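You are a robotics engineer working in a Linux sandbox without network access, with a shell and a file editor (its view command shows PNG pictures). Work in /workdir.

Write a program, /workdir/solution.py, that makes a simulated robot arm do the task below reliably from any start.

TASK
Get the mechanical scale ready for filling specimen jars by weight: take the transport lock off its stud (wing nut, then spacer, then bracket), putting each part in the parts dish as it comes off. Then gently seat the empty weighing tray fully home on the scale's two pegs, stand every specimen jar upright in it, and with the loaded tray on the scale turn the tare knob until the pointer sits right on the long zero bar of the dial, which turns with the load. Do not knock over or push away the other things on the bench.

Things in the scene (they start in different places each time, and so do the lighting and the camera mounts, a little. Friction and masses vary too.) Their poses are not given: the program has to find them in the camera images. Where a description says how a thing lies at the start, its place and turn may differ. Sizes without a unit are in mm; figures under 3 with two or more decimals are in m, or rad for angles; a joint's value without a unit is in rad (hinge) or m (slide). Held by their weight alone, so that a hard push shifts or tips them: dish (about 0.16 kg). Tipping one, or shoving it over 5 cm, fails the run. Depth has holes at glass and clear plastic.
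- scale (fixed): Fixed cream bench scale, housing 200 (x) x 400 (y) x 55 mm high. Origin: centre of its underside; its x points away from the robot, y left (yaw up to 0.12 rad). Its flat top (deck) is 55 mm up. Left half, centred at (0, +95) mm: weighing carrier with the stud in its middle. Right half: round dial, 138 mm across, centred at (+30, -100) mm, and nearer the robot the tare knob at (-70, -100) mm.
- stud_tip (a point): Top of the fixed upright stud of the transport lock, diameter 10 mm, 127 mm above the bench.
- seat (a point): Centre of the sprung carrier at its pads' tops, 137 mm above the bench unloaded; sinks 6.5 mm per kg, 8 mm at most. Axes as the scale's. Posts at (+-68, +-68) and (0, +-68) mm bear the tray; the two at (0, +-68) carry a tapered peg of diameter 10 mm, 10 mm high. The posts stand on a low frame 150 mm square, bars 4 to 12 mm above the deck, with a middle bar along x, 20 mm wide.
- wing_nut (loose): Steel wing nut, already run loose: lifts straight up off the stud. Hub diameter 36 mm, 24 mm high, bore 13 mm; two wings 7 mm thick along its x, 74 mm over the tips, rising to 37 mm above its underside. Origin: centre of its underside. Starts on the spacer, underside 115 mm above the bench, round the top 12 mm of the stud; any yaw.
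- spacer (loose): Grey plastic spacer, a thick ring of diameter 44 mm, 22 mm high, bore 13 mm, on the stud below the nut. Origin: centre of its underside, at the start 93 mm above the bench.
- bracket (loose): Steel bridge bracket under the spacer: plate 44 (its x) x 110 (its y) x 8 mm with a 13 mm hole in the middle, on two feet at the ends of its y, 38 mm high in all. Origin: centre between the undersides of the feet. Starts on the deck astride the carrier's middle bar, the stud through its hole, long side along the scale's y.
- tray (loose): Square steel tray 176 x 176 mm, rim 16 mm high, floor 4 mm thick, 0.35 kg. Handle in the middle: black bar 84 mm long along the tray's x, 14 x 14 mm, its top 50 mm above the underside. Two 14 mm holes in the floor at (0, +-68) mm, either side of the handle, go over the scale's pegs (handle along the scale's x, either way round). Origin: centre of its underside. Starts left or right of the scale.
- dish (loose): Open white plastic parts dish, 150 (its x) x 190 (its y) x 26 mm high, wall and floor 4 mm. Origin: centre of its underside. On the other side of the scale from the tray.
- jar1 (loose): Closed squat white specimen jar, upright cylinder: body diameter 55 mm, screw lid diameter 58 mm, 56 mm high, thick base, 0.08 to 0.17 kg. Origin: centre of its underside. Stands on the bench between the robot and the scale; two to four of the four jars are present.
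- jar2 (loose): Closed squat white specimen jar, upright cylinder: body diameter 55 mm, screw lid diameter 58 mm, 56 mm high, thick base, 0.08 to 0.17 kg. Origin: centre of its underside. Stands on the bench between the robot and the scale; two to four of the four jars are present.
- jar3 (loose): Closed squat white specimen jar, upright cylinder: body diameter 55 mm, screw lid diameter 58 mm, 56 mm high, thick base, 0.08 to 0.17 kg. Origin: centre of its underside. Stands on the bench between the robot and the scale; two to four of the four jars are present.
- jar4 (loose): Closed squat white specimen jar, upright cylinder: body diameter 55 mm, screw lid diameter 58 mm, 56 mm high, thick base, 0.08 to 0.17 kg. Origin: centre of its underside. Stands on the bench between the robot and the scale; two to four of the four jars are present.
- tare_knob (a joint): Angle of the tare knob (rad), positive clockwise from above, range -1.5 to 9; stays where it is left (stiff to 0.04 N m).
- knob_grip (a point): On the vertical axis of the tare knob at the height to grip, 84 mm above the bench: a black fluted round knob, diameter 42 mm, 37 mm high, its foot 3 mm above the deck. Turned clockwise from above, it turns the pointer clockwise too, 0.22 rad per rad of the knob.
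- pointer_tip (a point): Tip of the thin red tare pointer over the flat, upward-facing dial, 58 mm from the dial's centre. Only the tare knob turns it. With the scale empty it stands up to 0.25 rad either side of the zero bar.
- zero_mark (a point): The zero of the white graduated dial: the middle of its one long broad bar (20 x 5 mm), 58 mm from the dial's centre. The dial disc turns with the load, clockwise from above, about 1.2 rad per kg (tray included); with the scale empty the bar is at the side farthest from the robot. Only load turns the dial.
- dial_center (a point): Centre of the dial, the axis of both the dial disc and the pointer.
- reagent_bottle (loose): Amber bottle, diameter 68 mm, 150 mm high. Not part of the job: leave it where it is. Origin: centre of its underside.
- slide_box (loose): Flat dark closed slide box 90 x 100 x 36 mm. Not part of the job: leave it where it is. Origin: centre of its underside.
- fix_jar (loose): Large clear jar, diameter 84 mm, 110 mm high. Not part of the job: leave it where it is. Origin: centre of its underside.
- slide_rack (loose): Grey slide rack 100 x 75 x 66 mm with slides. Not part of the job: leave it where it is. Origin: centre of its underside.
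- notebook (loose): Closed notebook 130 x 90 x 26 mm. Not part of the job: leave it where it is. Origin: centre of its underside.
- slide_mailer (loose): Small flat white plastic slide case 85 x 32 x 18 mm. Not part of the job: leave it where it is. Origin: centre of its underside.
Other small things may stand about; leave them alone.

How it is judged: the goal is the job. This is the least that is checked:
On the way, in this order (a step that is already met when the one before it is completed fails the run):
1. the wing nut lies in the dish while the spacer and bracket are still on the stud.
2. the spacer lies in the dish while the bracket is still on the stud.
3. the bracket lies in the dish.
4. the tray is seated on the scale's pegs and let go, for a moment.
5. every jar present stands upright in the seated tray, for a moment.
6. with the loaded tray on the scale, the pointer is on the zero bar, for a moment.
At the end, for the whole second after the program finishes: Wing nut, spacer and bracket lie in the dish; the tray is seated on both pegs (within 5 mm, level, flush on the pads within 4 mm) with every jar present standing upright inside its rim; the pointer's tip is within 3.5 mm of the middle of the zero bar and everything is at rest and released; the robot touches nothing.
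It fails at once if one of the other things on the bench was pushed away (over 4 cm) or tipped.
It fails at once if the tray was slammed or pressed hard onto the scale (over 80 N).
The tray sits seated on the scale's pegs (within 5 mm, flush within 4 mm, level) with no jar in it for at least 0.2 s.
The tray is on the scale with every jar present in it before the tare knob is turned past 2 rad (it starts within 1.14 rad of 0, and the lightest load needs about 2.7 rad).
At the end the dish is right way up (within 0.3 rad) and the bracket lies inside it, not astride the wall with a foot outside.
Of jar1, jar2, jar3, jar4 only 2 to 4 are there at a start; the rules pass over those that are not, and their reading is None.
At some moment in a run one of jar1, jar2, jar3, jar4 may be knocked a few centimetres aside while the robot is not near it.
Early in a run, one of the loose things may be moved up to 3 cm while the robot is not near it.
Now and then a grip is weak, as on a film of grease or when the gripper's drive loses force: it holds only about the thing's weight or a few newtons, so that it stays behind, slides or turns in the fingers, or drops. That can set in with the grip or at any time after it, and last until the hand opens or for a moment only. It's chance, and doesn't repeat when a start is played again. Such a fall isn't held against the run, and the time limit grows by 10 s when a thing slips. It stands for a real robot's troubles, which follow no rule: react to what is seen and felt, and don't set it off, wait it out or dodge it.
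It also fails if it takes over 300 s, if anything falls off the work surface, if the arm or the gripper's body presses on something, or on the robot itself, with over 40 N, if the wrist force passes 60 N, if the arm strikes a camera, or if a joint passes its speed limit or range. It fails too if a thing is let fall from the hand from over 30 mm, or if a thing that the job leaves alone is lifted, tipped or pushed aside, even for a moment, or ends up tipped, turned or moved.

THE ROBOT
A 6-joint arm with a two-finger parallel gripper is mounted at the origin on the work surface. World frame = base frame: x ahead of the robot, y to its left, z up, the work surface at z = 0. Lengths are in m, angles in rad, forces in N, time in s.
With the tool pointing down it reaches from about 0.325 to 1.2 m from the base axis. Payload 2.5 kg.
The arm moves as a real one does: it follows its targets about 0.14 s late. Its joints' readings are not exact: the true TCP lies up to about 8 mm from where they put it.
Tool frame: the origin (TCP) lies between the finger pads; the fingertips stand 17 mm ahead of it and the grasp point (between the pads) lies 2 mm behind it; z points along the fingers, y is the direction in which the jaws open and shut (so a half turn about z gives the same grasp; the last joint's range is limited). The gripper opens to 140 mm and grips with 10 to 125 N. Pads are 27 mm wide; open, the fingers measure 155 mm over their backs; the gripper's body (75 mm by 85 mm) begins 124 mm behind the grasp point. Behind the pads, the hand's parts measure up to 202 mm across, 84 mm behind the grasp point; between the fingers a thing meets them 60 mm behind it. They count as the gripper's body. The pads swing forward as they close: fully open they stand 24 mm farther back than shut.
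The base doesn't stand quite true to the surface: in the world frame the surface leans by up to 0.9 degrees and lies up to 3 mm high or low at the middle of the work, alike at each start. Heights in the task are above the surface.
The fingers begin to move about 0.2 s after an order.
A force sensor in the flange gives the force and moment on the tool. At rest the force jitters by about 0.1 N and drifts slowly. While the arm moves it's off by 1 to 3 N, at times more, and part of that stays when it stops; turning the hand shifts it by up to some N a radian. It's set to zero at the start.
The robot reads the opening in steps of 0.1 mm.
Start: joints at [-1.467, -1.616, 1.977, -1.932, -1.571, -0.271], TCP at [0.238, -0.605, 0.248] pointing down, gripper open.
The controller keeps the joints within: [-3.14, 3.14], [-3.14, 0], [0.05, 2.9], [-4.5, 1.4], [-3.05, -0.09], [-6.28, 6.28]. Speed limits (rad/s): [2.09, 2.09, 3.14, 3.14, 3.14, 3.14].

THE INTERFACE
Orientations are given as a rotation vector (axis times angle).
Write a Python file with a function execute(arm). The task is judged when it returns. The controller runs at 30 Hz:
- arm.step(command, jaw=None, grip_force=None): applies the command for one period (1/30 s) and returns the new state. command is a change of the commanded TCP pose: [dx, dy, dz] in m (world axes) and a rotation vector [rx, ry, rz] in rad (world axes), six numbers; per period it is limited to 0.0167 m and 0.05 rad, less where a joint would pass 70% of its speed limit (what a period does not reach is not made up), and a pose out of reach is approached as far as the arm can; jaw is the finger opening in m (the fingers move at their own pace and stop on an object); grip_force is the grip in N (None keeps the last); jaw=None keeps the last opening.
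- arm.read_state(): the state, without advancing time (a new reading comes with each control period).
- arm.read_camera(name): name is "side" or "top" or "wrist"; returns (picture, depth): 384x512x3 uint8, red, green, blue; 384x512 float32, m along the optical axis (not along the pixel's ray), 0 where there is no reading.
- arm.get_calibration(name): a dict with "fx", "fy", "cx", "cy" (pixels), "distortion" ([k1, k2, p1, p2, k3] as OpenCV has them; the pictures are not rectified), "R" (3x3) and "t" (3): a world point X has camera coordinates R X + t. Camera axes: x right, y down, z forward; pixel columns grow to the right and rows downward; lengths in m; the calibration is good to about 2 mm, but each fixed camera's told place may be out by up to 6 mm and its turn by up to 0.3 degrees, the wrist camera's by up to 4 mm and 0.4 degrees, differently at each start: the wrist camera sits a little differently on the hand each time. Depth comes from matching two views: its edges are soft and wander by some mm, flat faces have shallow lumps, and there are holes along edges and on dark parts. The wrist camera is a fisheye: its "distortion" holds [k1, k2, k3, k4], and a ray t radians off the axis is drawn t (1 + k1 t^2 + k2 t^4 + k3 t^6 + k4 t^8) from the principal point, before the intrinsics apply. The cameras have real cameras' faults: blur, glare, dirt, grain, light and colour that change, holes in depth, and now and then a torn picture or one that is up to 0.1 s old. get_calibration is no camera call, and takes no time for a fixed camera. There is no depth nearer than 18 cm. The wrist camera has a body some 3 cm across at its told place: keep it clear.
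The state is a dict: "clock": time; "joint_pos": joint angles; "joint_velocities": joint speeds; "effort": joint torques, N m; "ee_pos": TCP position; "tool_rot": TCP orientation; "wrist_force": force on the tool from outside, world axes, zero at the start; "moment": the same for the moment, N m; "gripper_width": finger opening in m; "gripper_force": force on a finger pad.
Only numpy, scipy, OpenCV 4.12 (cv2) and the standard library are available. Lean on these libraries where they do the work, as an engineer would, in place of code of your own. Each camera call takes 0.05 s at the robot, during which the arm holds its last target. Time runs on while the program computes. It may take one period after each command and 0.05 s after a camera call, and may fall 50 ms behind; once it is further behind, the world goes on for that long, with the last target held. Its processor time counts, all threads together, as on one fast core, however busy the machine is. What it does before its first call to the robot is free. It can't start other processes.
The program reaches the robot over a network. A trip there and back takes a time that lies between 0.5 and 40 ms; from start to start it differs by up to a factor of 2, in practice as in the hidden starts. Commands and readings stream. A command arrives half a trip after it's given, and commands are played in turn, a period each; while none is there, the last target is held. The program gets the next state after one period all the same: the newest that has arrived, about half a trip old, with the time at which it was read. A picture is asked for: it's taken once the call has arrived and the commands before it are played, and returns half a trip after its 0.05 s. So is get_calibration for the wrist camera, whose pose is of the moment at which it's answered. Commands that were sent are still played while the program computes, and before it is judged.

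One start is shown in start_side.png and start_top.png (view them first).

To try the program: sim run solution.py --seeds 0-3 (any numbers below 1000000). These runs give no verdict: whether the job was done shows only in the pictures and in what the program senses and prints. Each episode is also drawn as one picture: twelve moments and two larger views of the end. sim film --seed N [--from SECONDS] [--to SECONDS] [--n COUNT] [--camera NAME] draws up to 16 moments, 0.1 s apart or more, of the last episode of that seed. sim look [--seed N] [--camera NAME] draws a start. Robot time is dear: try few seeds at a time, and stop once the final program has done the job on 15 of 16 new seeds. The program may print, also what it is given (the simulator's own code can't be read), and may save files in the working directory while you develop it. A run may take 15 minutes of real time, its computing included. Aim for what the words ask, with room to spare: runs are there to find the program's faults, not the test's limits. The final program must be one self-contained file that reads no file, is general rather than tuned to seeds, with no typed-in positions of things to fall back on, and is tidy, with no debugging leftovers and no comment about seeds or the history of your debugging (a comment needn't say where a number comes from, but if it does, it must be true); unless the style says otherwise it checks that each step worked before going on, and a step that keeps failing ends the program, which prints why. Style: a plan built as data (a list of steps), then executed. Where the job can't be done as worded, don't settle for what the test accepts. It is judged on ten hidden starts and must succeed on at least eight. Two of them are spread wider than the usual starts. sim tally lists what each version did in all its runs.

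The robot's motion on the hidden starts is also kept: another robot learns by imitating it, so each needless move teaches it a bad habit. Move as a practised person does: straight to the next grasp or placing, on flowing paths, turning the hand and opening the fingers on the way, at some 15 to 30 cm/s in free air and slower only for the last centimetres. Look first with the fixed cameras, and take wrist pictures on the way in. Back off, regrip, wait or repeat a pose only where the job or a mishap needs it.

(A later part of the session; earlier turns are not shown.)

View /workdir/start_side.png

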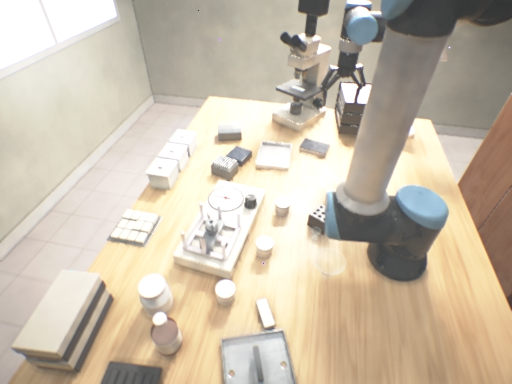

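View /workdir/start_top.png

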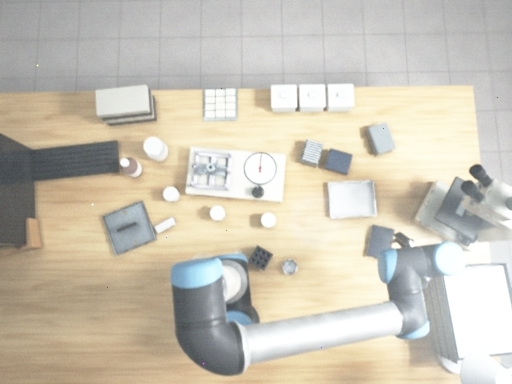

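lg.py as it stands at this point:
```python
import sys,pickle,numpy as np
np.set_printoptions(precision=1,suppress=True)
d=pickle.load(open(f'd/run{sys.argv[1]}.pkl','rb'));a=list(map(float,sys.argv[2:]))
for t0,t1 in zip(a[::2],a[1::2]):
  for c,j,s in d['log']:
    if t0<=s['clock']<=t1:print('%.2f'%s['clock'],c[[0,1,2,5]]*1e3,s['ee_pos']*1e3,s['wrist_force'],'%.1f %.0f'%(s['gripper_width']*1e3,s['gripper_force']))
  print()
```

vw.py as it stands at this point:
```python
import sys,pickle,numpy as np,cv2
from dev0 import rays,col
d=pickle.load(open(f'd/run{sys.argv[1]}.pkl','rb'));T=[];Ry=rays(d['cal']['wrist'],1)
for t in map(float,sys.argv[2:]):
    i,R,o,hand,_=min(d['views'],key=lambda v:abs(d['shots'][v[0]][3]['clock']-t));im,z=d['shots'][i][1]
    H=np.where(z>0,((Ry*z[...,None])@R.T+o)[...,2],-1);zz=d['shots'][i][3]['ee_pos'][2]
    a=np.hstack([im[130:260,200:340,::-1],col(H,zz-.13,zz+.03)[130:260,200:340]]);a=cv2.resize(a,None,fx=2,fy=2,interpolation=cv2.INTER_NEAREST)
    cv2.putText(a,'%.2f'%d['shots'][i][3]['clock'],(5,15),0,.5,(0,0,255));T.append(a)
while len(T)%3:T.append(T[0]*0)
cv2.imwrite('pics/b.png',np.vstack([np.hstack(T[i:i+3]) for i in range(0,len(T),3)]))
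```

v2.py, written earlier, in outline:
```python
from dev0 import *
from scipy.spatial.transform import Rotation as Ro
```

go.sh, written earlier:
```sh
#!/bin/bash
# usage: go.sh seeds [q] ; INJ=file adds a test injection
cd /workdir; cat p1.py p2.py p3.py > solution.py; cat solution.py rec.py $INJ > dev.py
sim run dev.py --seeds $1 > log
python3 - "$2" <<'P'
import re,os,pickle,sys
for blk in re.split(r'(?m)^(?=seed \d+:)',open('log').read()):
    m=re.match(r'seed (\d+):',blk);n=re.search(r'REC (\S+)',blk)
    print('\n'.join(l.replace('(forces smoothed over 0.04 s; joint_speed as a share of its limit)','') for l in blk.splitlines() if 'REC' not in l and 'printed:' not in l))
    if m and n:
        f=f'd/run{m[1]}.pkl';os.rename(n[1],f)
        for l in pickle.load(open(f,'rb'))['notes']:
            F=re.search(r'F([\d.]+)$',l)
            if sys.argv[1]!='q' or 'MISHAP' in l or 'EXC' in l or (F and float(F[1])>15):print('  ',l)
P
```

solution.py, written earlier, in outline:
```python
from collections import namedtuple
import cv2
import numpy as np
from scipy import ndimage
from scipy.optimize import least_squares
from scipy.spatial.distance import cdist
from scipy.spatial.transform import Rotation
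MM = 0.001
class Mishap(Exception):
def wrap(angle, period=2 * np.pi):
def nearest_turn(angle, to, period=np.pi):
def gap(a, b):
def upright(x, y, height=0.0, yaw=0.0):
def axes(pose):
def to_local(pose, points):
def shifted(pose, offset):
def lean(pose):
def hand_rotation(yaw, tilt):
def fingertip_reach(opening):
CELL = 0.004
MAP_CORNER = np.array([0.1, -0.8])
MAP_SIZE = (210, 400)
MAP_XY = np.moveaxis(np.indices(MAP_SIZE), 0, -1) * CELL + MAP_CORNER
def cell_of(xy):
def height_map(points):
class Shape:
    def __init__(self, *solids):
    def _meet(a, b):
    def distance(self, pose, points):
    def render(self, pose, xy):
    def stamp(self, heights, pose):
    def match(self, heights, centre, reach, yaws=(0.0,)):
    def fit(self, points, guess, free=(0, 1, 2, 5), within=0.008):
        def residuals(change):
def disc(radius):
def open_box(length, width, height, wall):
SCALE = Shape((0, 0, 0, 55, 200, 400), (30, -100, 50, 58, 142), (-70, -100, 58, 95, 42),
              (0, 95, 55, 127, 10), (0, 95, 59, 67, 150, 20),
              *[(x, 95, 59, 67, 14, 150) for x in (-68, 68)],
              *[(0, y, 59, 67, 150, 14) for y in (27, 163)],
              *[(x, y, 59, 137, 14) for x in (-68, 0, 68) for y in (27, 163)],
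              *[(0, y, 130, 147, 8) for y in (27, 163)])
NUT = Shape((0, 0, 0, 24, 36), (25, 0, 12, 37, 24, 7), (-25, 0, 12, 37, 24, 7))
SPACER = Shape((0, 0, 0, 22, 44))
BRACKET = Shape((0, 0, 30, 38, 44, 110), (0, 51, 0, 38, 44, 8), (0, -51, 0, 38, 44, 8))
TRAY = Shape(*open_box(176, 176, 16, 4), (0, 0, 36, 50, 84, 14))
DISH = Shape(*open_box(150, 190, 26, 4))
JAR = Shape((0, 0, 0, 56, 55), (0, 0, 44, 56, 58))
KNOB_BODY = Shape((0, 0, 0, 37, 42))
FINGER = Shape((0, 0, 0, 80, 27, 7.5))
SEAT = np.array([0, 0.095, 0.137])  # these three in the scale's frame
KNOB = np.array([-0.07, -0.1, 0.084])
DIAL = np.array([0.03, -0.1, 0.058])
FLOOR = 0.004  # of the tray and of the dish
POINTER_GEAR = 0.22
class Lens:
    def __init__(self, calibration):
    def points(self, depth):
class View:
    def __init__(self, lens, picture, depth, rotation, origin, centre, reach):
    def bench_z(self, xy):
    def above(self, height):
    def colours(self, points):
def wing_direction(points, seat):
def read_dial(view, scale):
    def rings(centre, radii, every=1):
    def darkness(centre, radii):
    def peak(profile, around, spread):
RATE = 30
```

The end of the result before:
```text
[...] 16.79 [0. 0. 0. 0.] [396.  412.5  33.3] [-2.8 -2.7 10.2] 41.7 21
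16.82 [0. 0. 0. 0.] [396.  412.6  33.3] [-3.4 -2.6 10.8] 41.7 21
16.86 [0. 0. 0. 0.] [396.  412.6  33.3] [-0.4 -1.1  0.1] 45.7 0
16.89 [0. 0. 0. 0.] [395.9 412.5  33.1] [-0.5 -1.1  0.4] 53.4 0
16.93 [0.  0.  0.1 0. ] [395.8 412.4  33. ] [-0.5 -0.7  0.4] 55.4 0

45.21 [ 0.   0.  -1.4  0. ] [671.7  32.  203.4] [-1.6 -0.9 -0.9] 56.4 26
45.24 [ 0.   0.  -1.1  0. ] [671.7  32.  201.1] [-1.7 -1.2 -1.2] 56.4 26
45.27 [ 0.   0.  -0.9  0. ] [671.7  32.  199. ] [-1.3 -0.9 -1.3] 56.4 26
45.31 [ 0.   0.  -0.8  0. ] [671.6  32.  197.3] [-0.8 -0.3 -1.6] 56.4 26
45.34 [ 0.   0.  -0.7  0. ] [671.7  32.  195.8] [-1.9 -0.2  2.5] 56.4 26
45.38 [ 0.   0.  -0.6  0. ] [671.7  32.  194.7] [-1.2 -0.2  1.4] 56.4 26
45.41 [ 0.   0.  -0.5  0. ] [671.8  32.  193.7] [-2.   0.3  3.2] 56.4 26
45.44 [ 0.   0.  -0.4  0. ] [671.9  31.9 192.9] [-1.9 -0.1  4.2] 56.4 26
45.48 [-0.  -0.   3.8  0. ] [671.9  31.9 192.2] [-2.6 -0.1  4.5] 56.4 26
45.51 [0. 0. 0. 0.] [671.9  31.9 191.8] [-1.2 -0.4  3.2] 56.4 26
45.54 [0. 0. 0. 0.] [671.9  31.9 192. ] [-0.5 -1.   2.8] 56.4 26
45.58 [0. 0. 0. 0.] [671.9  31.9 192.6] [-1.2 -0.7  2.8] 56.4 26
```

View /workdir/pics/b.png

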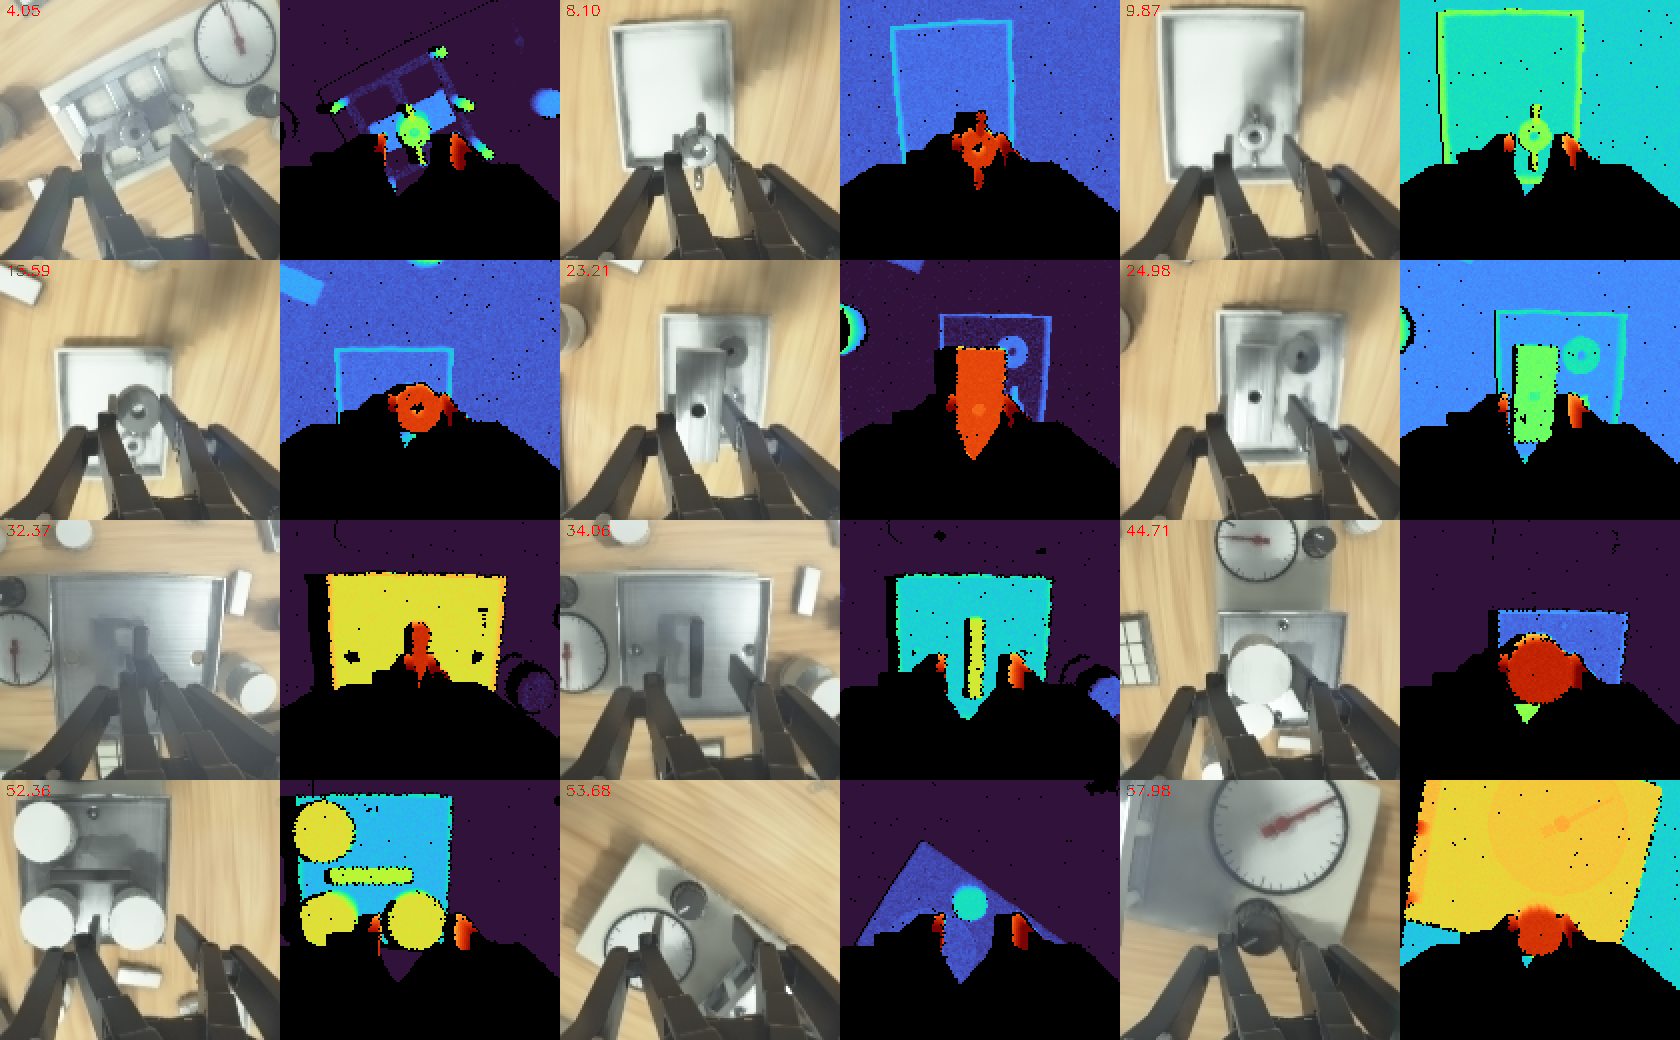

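```bash
cd /workdir; python3 lg.py 2 42.7 44.8 | awk 'NR%3==0'; time ./go.sh 7-12 q
```

```text
42.77 [0.  0.  0.1 0. ] [416.7 230.6  53.7] [-3.7 -1.4  8.5] 56.8 20
42.88 [0.  0.  1.6 0. ] [416.6 230.6  53.8] [ 0.7 -0.9  0.3] 56.8 20
42.98 [0.  0.  4.2 0. ] [416.2 230.6  55.6] [-0.2 -0.9 -2.3] 56.8 20
43.08 [0.  0.  6.3 0. ] [416.  230.5  63.2] [-0.8 -0.5 -3. ] 56.8 20
43.17 [ 1.3 -1.   8.3  0. ] [416.2 230.5  77.3] [ 0.1 -0.8 -1.7] 56.8 20
43.27 [ 4.9 -3.8  9.   0. ] [418.  229.2  97.7] [-1.5  0.4 -2.1] 56.8 20
43.38 [ 7.2 -5.6  9.   0. ] [426.4 223.  122.5] [-0.2  1.7 -2.9] 56.8 20
43.48 [ 7.3 -5.7  9.   0. ] [443.  210.6 149.1] [ 0.7  0.4 -1.8] 56.8 20
43.58 [ 7.3 -5.7  9.   0. ] [463.5 194.8 176.1] [-1.6 -1.4 -1. ] 56.8 20
43.67 [ 7.3 -5.7  8.9  0. ] [485.1 178.  203.1] [-1.3  1.1 -0.9] 56.8 20
43.77 [ 7.3 -5.7  6.1  0. ] [506.9 161.  229.9] [-0.4  0.5 -0.6] 56.8 20
43.88 [ 7.3 -5.7  1.5  0. ] [528.9 144.  253.3] [ 0.  -0.9  1.3] 56.8 20
43.98 [ 7.3 -5.7  0.   0. ] [550.8 126.9 267. ] [-0.1 -1.6 -0.2] 56.8 20
44.08 [ 7.3 -5.7  0.   0. ] [572.4 109.9 271.4] [-0.2 -1.2 -0.6] 56.8 20
44.17 [ 7.3 -5.7  0.   0. ] [594.1  92.9 272.4] [-0.4 -0.9 -2.8] 56.8 20
44.27 [ 7.2 -5.6  0.   0. ] [615.9  75.8 272.6] [-0.8  0.4 -0.4] 56.8 20
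44.38 [ 4.9 -3.8 -0.4  0. ] [637.5  58.9 272.6] [-0.6 -0.1 -1.2] 56.8 20
44.48 [ 1.3 -1.  -2.6  0. ] [656.2  44.3 272.1] [ 0.3 -0.8 -0.7] 56.8 20
44.58 [ 0.   0.  -4.9  0. ] [667.2  35.7 268.2] [-0.3 -1.7 -0.3] 56.8 20
44.74 [ 0.   0.  -5.2  0. ] [671.3  32.3 250.3] [-0.6  0.2 -2.6] 56.8 20

seed 7: stopped at 17.05 s: the program stopped with an error, or used up its computing time (17.05 s, 0.44 s of it while the program computed)
  peaks : {'wrist_N': 4.87, 'joint_speed': 0.27}
    Traceback (most recent call last):
      File "/workdir/dev.py", line 857, in execute
        try: _execute(R); note('returned')
             ~~~~~~~~^^^
      File "/workdir/dev.py", line 812, in execute
        job.stow(part)
        ~~~~~~~~^^^^^^
      File "/workdir/dev.py", line 691, in stow
        self.dish = self.look(lambda view: self.find(DISH, view, self.dish, 0.05, (-0.12, 0, 0.12)), "the dish")
                    ~~~~~~~~~^^^^^^^^^^^^^^^^^^^^^^^^^^^^^^^^^^^^^^^^^^^^^^^^^^^^^^^^^^^^^^^^^^^^^^^^^^^^^^^^^^^
      File "/workdir/dev.py", line 840, in w
        n=len(R.log); r=o(self,*a,**k)
                        ~^^^^^^^^^^^^^
      File "/workdir/dev.py", line 597, in look
        raise Mishap(f"the wrist camera does not show {what}")
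    program.Mishap: the wrist camera does not show the dish
    17.05 MISHAP the wrist camera does not show the dish
    17.05 EXC , line 857, in execute
    try: _execute(R); note('returned')
         ~~~~~~~~^^^
  File "/workdir/dev.py", line 812, in execute
    job.stow(part)
    ~~~~~~~~^^^^^^
  File "/workdir/dev.py", line 691, in stow
    self.dish = self.look(lambda view: self.find(DISH, view, self.dish, 0.05, (-0.12, 0, 0.12)), "the dish")
                ~~~~~~~~~^^^^^^^^^^^^^^^^^^^^^^^^^^^^^^^^^^^^^^^^^^^^^^^^^^^^^^^^^^^^^^^^^^^^^^^^^^^^^^^^^^^
  File "/workdir/dev.py", line 840, in w
    n=len(R.log); r=o(self,*a,**k)
                    ~^^^^^^^^^^^^^
  File "/workdir/dev.py", line 597, in look
    raise Mishap(f"the wrist camera does not show {what}")
program.Mishap: the wrist camera does not show the dish

seed 8: stopped at 16.59 s: the program stopped with an error, or used up its computing time (16.59 s, 0.38 s of it while the program computed)
  peaks : {'wrist_N': 4.69, 'joint_speed': 0.28}
    Traceback (most recent call last):
      File "/workdir/dev.py", line 857, in execute
        try: _execute(R); note('returned')
             ~~~~~~~~^^^
      File "/workdir/dev.py", line 812, in execute
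        job.stow(part)
        ~~~~~~~~^^^^^^
      File "/workdir/dev.py", line 691, in stow
        self.dish = self.look(lambda view: self.find(DISH, view, self.dish, 0.05, (-0.12, 0, 0.12)), "the dish")
                    ~~~~~~~~~^^^^^^^^^^^^^^^^^^^^^^^^^^^^^^^^^^^^^^^^^^^^^^^^^^^^^^^^^^^^^^^^^^^^^^^^^^^^^^^^^^^
      File "/workdir/dev.py", line 840, in w
        n=len(R.log); r=o(self,*a,**k)
                        ~^^^^^^^^^^^^^
      File "/workdir/dev.py", line 597, in look
        raise Mishap(f"the wrist camera does not show {what}")
    program.Mishap: the wrist camera does not show the dish
    16.59 MISHAP the wrist camera does not show the dish
    16.59 EXC , line 857, in execute
    try: _execute(R); note('returned')
         ~~~~~~~~^^^
  File "/workdir/dev.py", line 812, in execute
    job.stow(part)
    ~~~~~~~~^^^^^^
  File "/workdir/dev.py", line 691, in stow
    self.dish = self.look(lambda view: self.find(DISH, view, self.dish, 0.05, (-0.12, 0, 0.12)), "the dish")
                ~~~~~~~~~^^^^^^^^^^^^^^^^^^^^^^^^^^^^^^^^^^^^^^^^^^^^^^^^^^^^^^^^^^^^^^^^^^^^^^^^^^^^^^^^^^^
  File "/workdir/dev.py", line 840, in w
    n=len(R.log); r=o(self,*a,**k)
                    ~^^^^^^^^^^^^^
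  File "/workdir/dev.py", line 597, in look
    raise Mishap(f"the wrist camera does not show {what}")
program.Mishap: the wrist camera does not show the dish

seed 9: stopped at 5.67 s: the program stopped with an error, or used up its computing time (5.67 s, 0.42 s of it while the program computed)
  peaks : {'wrist_N': 3.98, 'joint_speed': 0.27}
    Traceback (most recent call last):
      File "/workdir/dev.py", line 857, in execute
        try: _execute(R); note('returned')
             ~~~~~~~~^^^
      File "/workdir/dev.py", line 812, in execute
        job.stow(part)
        ~~~~~~~~^^^^^^
      File "/workdir/dev.py", line 691, in stow
        self.dish = self.look(lambda view: self.find(DISH, view, self.dish, 0.05, (-0.12, 0, 0.12)), "the dish")
                    ~~~~~~~~~^^^^^^^^^^^^^^^^^^^^^^^^^^^^^^^^^^^^^^^^^^^^^^^^^^^^^^^^^^^^^^^^^^^^^^^^^^^^^^^^^^^
      File "/workdir/dev.py", line 840, in w
        n=len(R.log); r=o(self,*a,**k)
                        ~^^^^^^^^^^^^^
      File "/workdir/dev.py", line 590, in look
        self.robot.play(remaining)
        ~~~~~~~~~~~~~~~^^^^^^^^^^^
      File "/workdir/dev.py", line 374, in play
        self.tick()
        ~~~~~~~~~^^
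      File "/workdir/dev.py", line 370, in tick
        raise Mishap("it slipped out of the fingers")
    program.Mishap: it slipped out of the fingers
     5.67 MISHAP it slipped out of the fingers
     5.67 EXC ^^^^
  File "/workdir/dev.py", line 691, in stow
    self.dish = self.look(lambda view: self.find(DISH, view, self.dish, 0.05, (-0.12, 0, 0.12)), "the dish")
                ~~~~~~~~~^^^^^^^^^^^^^^^^^^^^^^^^^^^^^^^^^^^^^^^^^^^^^^^^^^^^^^^^^^^^^^^^^^^^^^^^^^^^^^^^^^^
  File "/workdir/dev.py", line 840, in w
    n=len(R.log); r=o(self,*a,**k)
                    ~^^^^^^^^^^^^^
  File "/workdir/dev.py", line 590, in look
    self.robot.play(remaining)
    ~~~~~~~~~~~~~~~^^^^^^^^^^^
  File "/workdir/dev.py", line 374, in play
    self.tick()
    ~~~~~~~~~^^
  File "/workdir/dev.py", line 370, in tick
    raise Mishap("it slipped out of the fingers")
program.Mishap: it slipped out of the fingers

seed 10: stopped at 17.57 s: the program stopped with an error, or used up its computing time (17.57 s, 0.42 s of it while the program computed)
  peaks : {'wrist_N': 4.98, 'joint_speed': 0.29}
    Traceback (most recent call last):
      File "/workdir/dev.py", line 857, in execute
        try: _execute(R); note('returned')
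             ~~~~~~~~^^^
      File "/workdir/dev.py", line 812, in execute
        job.stow(part)
        ~~~~~~~~^^^^^^
      File "/workdir/dev.py", line 691, in stow
        self.dish = self.look(lambda view: self.find(DISH, view, self.dish, 0.05, (-0.12, 0, 0.12)), "the dish")
                    ~~~~~~~~~^^^^^^^^^^^^^^^^^^^^^^^^^^^^^^^^^^^^^^^^^^^^^^^^^^^^^^^^^^^^^^^^^^^^^^^^^^^^^^^^^^^
      File "/workdir/dev.py", line 840, in w
        n=len(R.log); r=o(self,*a,**k)
                        ~^^^^^^^^^^^^^
      File "/workdir/dev.py", line 597, in look
        raise Mishap(f"the wrist camera does not show {what}")
    program.Mishap: the wrist camera does not show the dish
    17.57 MISHAP the wrist camera does not show the dish
    17.57 EXC , line 857, in execute
    try: _execute(R); note('returned')
         ~~~~~~~~^^^
  File "/workdir/dev.py", line 812, in execute
    job.stow(part)
    ~~~~~~~~^^^^^^
  File "/workdir/dev.py", line 691, in stow
    self.dish = self.look(lambda view: self.find(DISH, view, self.dish, 0.05, (-0.12, 0, 0.12)), "the dish")
                ~~~~~~~~~^^^^^^^^^^^^^^^^^^^^^^^^^^^^^^^^^^^^^^^^^^^^^^^^^^^^^^^^^^^^^^^^^^^^^^^^^^^^^^^^^^^
  File "/workdir/dev.py", line 840, in w
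    n=len(R.log); r=o(self,*a,**k)
                    ~^^^^^^^^^^^^^
  File "/workdir/dev.py", line 597, in look
    raise Mishap(f"the wrist camera does not show {what}")
program.Mishap: the wrist camera does not show the dish

seed 11: ran (52.23 s, 0.45 s of it while the program computed)
  peaks : {'wrist_N': 8.68, 'joint_speed': 0.43}
    26.58 grip w 12.3 gf 40 at [  456.   -429.6    48.4 -2646.9     0. ] F19.2
seed 12: ran (58.64 s, 0.38 s of it while the program computed)
  peaks : {'wrist_N': 20.0, 'joint_speed': 0.43}
seed 7 drawn, picture: /workdir/pics/film_23_7.png
seed 8 drawn, picture: /workdir/pics/film_23_8.png
seed 9 drawn, picture: /workdir/pics/film_23_9.png
seed 10 drawn, picture: /workdir/pics/film_23_10.png
seed 11 drawn, picture: /workdir/pics/film_23_11.png
seed 12 drawn, picture: /workdir/pics/film_23_12.png
6 run
    27.38 set_down short 4.6 F26.6
    27.61 let_go  F17.6
    32.88 grip w 12.1 gf 40 at [ 510.7  410.2   51.  -425.3    0. ] F20.8
    53.73 grip w 41.1 gf 17 at [  542.8   -69.9    92.8 -3147.2     0. ] F16.8

real	1m57.644s
user	0m0.457s
sys	0m0.071s
```

```bash
cd /workdir; python3 vw.py 7 8.5 16.6 17.05; cp pics/b.png pics/c1.png; python3 vw.py 10 8.5 17.1 17.57; cp pics/b.png pics/c2.png;python3 vw.py 12 18 26.4 28.1; python3 -c "
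import cv2,numpy as np,pickle
cv2.imwrite('pics/b.png',np.vstack([cv2.imread('pics/%s.png'%n) for n in('c1','c2','b')]))
for s in (12,9):
  for l in pickle.load(open(f'd/run{s}.pkl','rb'))['notes']:
    if 'look' in l[:12] or 'grip' in l[:12]:print(l)
"; python3 lg.py 9 5.1 5.7 | awk 'NR%2'; python3 lg.py 12 23 27.5 | awk 'NR%5==0'
```

View /workdir/pics/b.png

```text
  4.10 look the wing nut on the stud [ 627.7  122.4  114.5    0.     0.  -358. ] lvl 8.3 seat [628.  121.6 -72.3] mount [[ 1.5 -0.6  0. ]] F3.0
  5.50 grip w 33.5 gf 20 at [ 628.   121.6  146.3 -330.9    0. ] F6.4
  8.46 look the dish [ 436.2 -473.3    0.2    0.     0.   213.3] lvl 8.8 F3.0
 10.18 look the wing nut in the dish True lvl 9.9 F2.3
 12.83 look the spacer on the stud [ 629.6  122.5   92.9    0.     0.  -189.6] lvl 7.4 seat [628.8 121.7 -75.9] mount [[ 1.4 -0.5  0. ]] F4.0
 13.93 grip w 41.7 gf 21 at [  628.4   121.7   122.4 -1644.9     0. ] F6.2
 17.28 look the dish [ 435.7 -472.7    0.1    0.     0.   215. ] lvl 10.1 F3.8
 18.98 look the spacer in the dish True lvl 12.1 F2.4
 21.86 look the bracket on the stud [628.6 122.2  54.9   0.    0.  -95.3] lvl 8.3 seat [629.1 121.7 -75.6] mount [[ 1.6 -0.7  0. ]] F3.7
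 22.93 grip w 42.8 gf 20 at [  628.8   121.7   105.3 -1646.4     0. ] F4.5
 26.44 look the dish [ 436.  -471.4    6.     0.     0.   218.2] lvl 9.9 F3.9
 28.10 look the bracket in the dish True lvl 9.8 F2.9
 31.68 look the tray [ 510.8  410.2   -0.6    0.     0.  -425.3] lvl 8.6 F3.4
 32.88 grip w 12.1 gf 40 at [ 510.7  410.2   51.  -425.3    0. ] F20.8
 35.08 look the tray in the hand [  1.6  -0.3 -43.7   5.9   0.3  -1.9] lvl 8.3 F6.0
 36.73 look the tray flush on its pegs [627.4 121.5 134.9   1.7   0.6 -66.1] lvl 8.3 F3.2
 38.45 look the jar [347.3 322.3  -0.1   0.    0.   70.2] lvl 7.7 F3.5
 39.62 grip w 56.8 gf 20 at [ 347.3  322.3   53.7 -860.1    0. ] F8.5
 41.70 look the tray True lvl 8.4 F5.5
 43.16 look the jar upright in the tray [ 678.4  163.5  137.6    0.     0.  -109.2] lvl 10.2 dial [-132.2 -601.5] F2.6
 45.51 look the jar [ 422.3 -248.2   -0.1    0.     0.   -57.5] lvl 10.1 F3.8
 47.27 grip w 56.8 gf 19 at [  422.3  -248.2    56.1 -1646.4     0. ] F9.1
 49.49 look the tray True lvl 8.5 F4.3
 50.98 look the jar upright in the tray [ 671.6   72.4  136.8    0.     0.  -111. ] lvl 8.1 dial [-119.8 -782.3] F2.2
 52.57 look the knob [ 542.9  -70.    57.9    0.     0.  -200. ] lvl 8.8 F3.9
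 53.73 grip w 41.1 gf 17 at [  542.8   -69.9    92.8 -3147.2     0. ] F16.8
 56.42 look the dial [-798.3 -787.9] lvl 8.5 F0.0
 57.27 look the dial [-798.8 -789. ] lvl 8.6 F2.8
  4.10 look the wing nut on the stud [  639.4    82.4   114.      0.      0.  -1555.5] lvl 8.7 seat [639.4  81.4  70. ] mount [[1.  1.3 0. ]] F4.3
  5.23 grip w 33.5 gf 20 at [  639.4    81.4   146.7 -1555.6     0. ] F6.8
5.10 [0. 0. 0. 0.] [639.3  81.4 146.9] [-0.5 -0.6 -0. ] 48.0 0
5.17 [0. 0. 0. 0.] [639.4  81.4 146.8] [-2.7 -0.5  6.2] 33.5 20
5.23 [0. 0. 0. 0.] [639.6  81.4 146.9] [-0.7 -0.7  2.6] 33.5 20
5.30 [0.  0.  0.3 0. ] [639.5  81.4 146.9] [-0.8 -0.7  2.3] 33.5 20
5.37 [0.  0.  1.6 0. ] [639.5  81.4 147. ] [-0.2 -0.9 -0.8] 33.5 20
5.43 [0.  0.  3.6 0. ] [639.2  81.4 147.9] [-0.1 -0.8 -2. ] 34.1 9
5.50 [0.  0.  5.5 0. ] [639.1  81.4 151.3] [-1.9 -0.6 -1.9] 34.5 2
5.57 [0.  0.  6.7 0. ] [639.1  81.4 157.9] [-0.5 -1.1 -1.4] 34.6 1
5.63 [-0.3 -0.5  6.1  0.3] [639.1  81.4 167.7] [-0.3 -1.1 -1.3] 30.4 0

23.16 [0.  0.  4.1 0. ] [628.5 121.7 107.8] [-1.1  0.5 -2.6] 42.8 20
23.32 [0. 0. 5. 0.] [628.5 121.7 123.9] [-0.5  1.  -0.9] 42.8 20
23.49 [0. 0. 5. 0.] [628.8 121.7 148. ] [-0.6  0.2 -2.2] 42.8 20
23.66 [0.  0.  6.7 0. ] [628.7 121.7 173.6] [-0.3  0.1 -3.2] 42.8 20
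23.82 [-0.  -0.1  2.4  0.1] [628.9 121.7 203.5] [-0.4  0.8 -0.9] 42.5 21
23.99 [-1.7 -6.   0.   3. ] [628.4 119.1 220.7] [-0.4  2.2 -0.9] 42.5 21
24.16 [-2.4 -8.9  0.   4.4] [621.6  95.4 222.9] [-1.5  2.4 -0.5] 42.5 21
24.32 [-2.4 -8.9  0.   4.4] [610.4  53.8 223.2] [-1.6  0.8 -0.9] 42.5 21
24.49 [-2.4 -8.9  0.   4.4] [598.4   9.6 223.3] [ 0.7  1.6 -1.2] 42.5 21
24.66 [-2.4 -8.9  0.   4.4] [586.2 -34.9 223.2] [ 0.2  1.6 -0.9] 42.5 21
24.82 [-2.4 -8.9  0.   4.4] [574.  -79.3 223.2] [-0.9  1.7 -1.7] 42.5 21
24.99 [-2.4 -8.9  0.   4.4] [ 561.9 -123.8  223.2] [ 0.3  1.2 -2.3] 42.5 21
25.16 [-2.4 -8.9  0.   4.4] [ 549.7 -168.2  223.2] [ 0.1  2.7 -1.9] 42.5 21
25.32 [-2.4 -8.9  0.   4.4] [ 537.5 -212.7  223.2] [ 1.2  0.9 -0.7] 42.5 21
25.49 [-2.4 -8.9  0.   4.4] [ 525.3 -257.1  223.1] [-1.7 -0.8  0.5] 42.5 21
25.66 [-2.4 -8.9 -0.1  4.4] [ 513.2 -301.6  223.2] [ 0.1  2.5 -0.4] 42.5 21
25.82 [-2.4 -8.9 -3.5  4.4] [ 501.1 -346.2  221.9] [-1.6  1.4 -0.8] 42.5 21
25.99 [-2.4 -8.9 -5.1  4.4] [ 489.  -390.8  208.4] [-0.6  0.6 -1.2] 42.5 21
26.16 [-1.2 -4.4 -5.1  2.2] [ 477.  -434.1  184.3] [ 1.4 -0.4 -0.2] 42.5 21
26.32 [ 0.   0.  -5.1  0. ] [ 469.5 -460.5  158.7] [-1.5 -0.3 -0.4] 42.5 21
26.54 [ 0.   0.1 -4.7  0.3] [ 467.9 -465.3  129.5] [-0.1  0.3  0.2] 42.5 21
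26.71 [ 0.   0.1 -3.   0.3] [ 468.  -465.   109.2] [-0.2  0.6 -0.9] 42.5 21
26.88 [ 0.   0.  -2.8  0. ] [ 468.1 -464.2   92.4] [ 0.3  0.1 -0.6] 42.5 21
27.04 [ 0.   0.  -2.5  0. ] [ 468.2 -464.1   78.1] [ 1.  -0.1  0. ] 42.5 21
27.21 [ 0.   0.  -0.9  0. ] [ 468.1 -464.    65.8] [-0.7  0.2 -0.9] 42.5 21
27.38 [-0.1  0.2  3.8  0. ] [ 468.4 -464.4   60.1] [-2.4  5.3 26. ] 42.6 23
```

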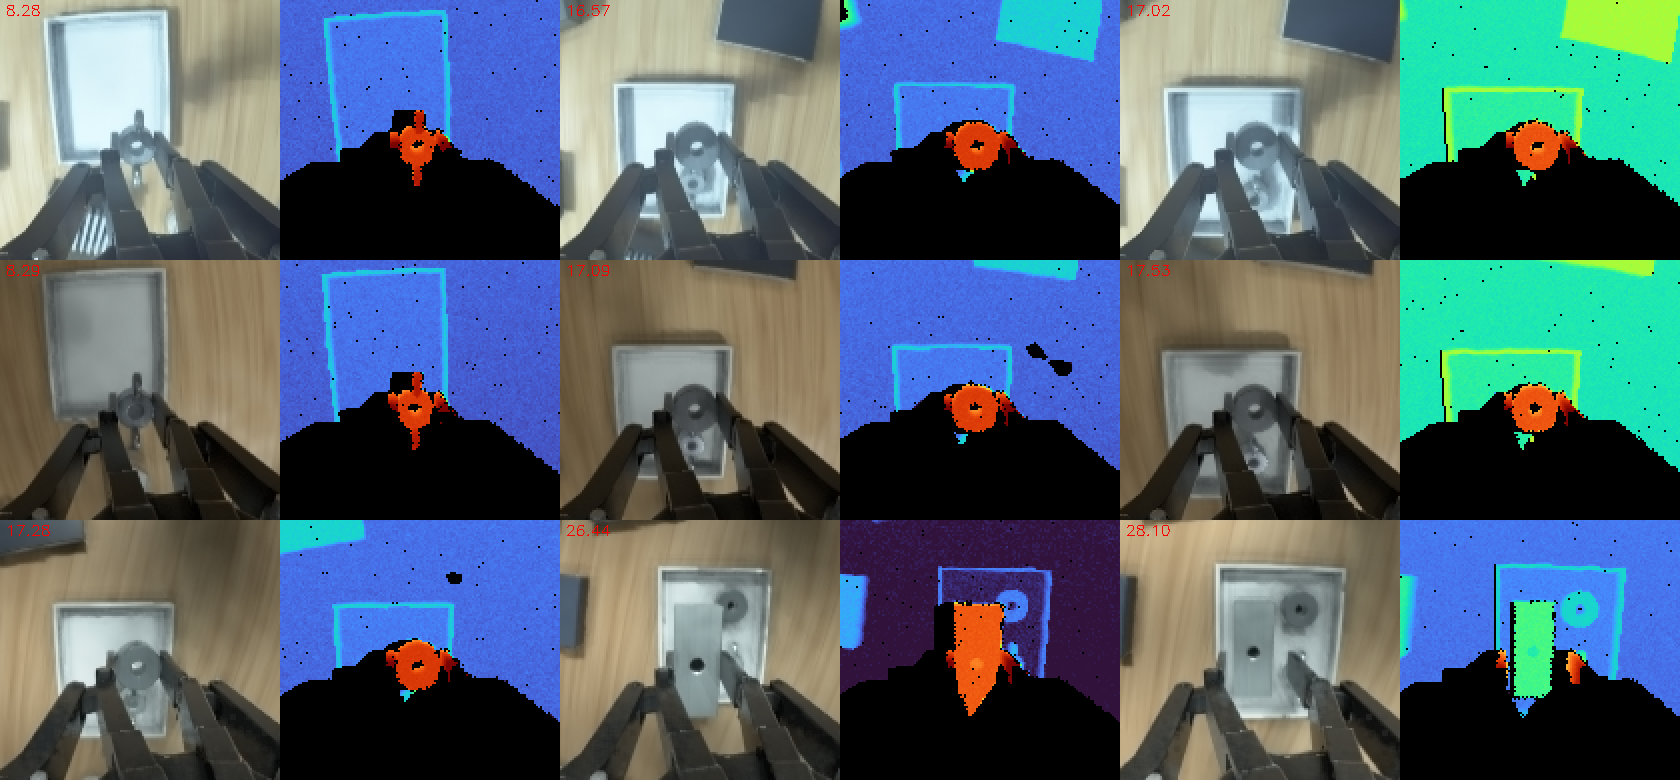

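```bash
cd /workdir; cat > v3.py <<'E'
from solution import *
import pickle
from v2 import plot
d=pickle.load(open('d/run2.pkl','rb'));L=Lens(d['cal']['wrist'])
def V(t):
    i,R,o,hand,_=min(d['views'],key=lambda v:abs(d['shots'][v[0]][3]['clock']-t));v=View(L,*d['shots'][i][1],R,o,hand,.35);v.hand=hand;return v
ims=[]
v=V(32.37);p,n=TRAY.fit(v.points,upright(*v.hand[:2],v.hand[2]-.043,v.hand[3]),range(6));q=to_local(p,v.points);q=q[(abs(q[:,:2])<.1).all(1)&(q[:,2]>-.02)&(q[:,2]<.055)]
ims.append(plot(q[:,:2],q[:,2]/.025,(0,0),.1))
a=q[abs(q[:,1])<.07];ims.append(plot(a[:,[0,2]],abs(a[:,1])/.07,(.05,.02),.05))
a=q[abs(q[:,0])<.07];ims.append(plot(np.c_[abs(a[:,1]),a[:,2]],(a[:,1]>0)*.8+.1,(.07,.01),.03))
Q=[];C=[]
for t in(28.2,35.33,41.54):
  v=V(t)
  for g in((.4537,.0063),(.4165,.2306),(.4363,-.1585)):
    if t>36 and g[0]>.45:continue
    p,n=JAR.fit(v.above(.008),upright(*g));q=to_local(p,v.points);q=q[gap(q,(0,0))<.04]
    if n>150:
        Q.append(np.c_[gap(q,(0,0)),q[:,2],np.full(len(q),len(Q)/4)])
        an=np.arctan2(*(v.origin-p[:3])[1::-1])+np.linspace(-1,1,100);zz=np.linspace(.07,-.01,600)
        C.append(v.colours(p[:3]+np.stack(np.broadcast_arrays(.028*np.cos(an),.028*np.sin(an),zz[:,None]),-1))[...,::-1])
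Q=np.vstack(Q);ims.append(plot(Q[:,:2],Q[:,2],(.02,.03),.035));ims.append(cv2.resize(np.hstack(C).astype(np.uint8),(600,600)))
s=pickle.load(open('d/start7.pkl','rb'))['side'][0][0];ims.append(cv2.resize(s[170:280,220:330,::-1],(600,600),interpolation=cv2.INTER_CUBIC))
cv2.imwrite('pics/b.png',np.vstack([np.hstack(ims[:3]),np.hstack(ims[3:])]))
E
python3 v3.py
```

View /workdir/pics/b.png

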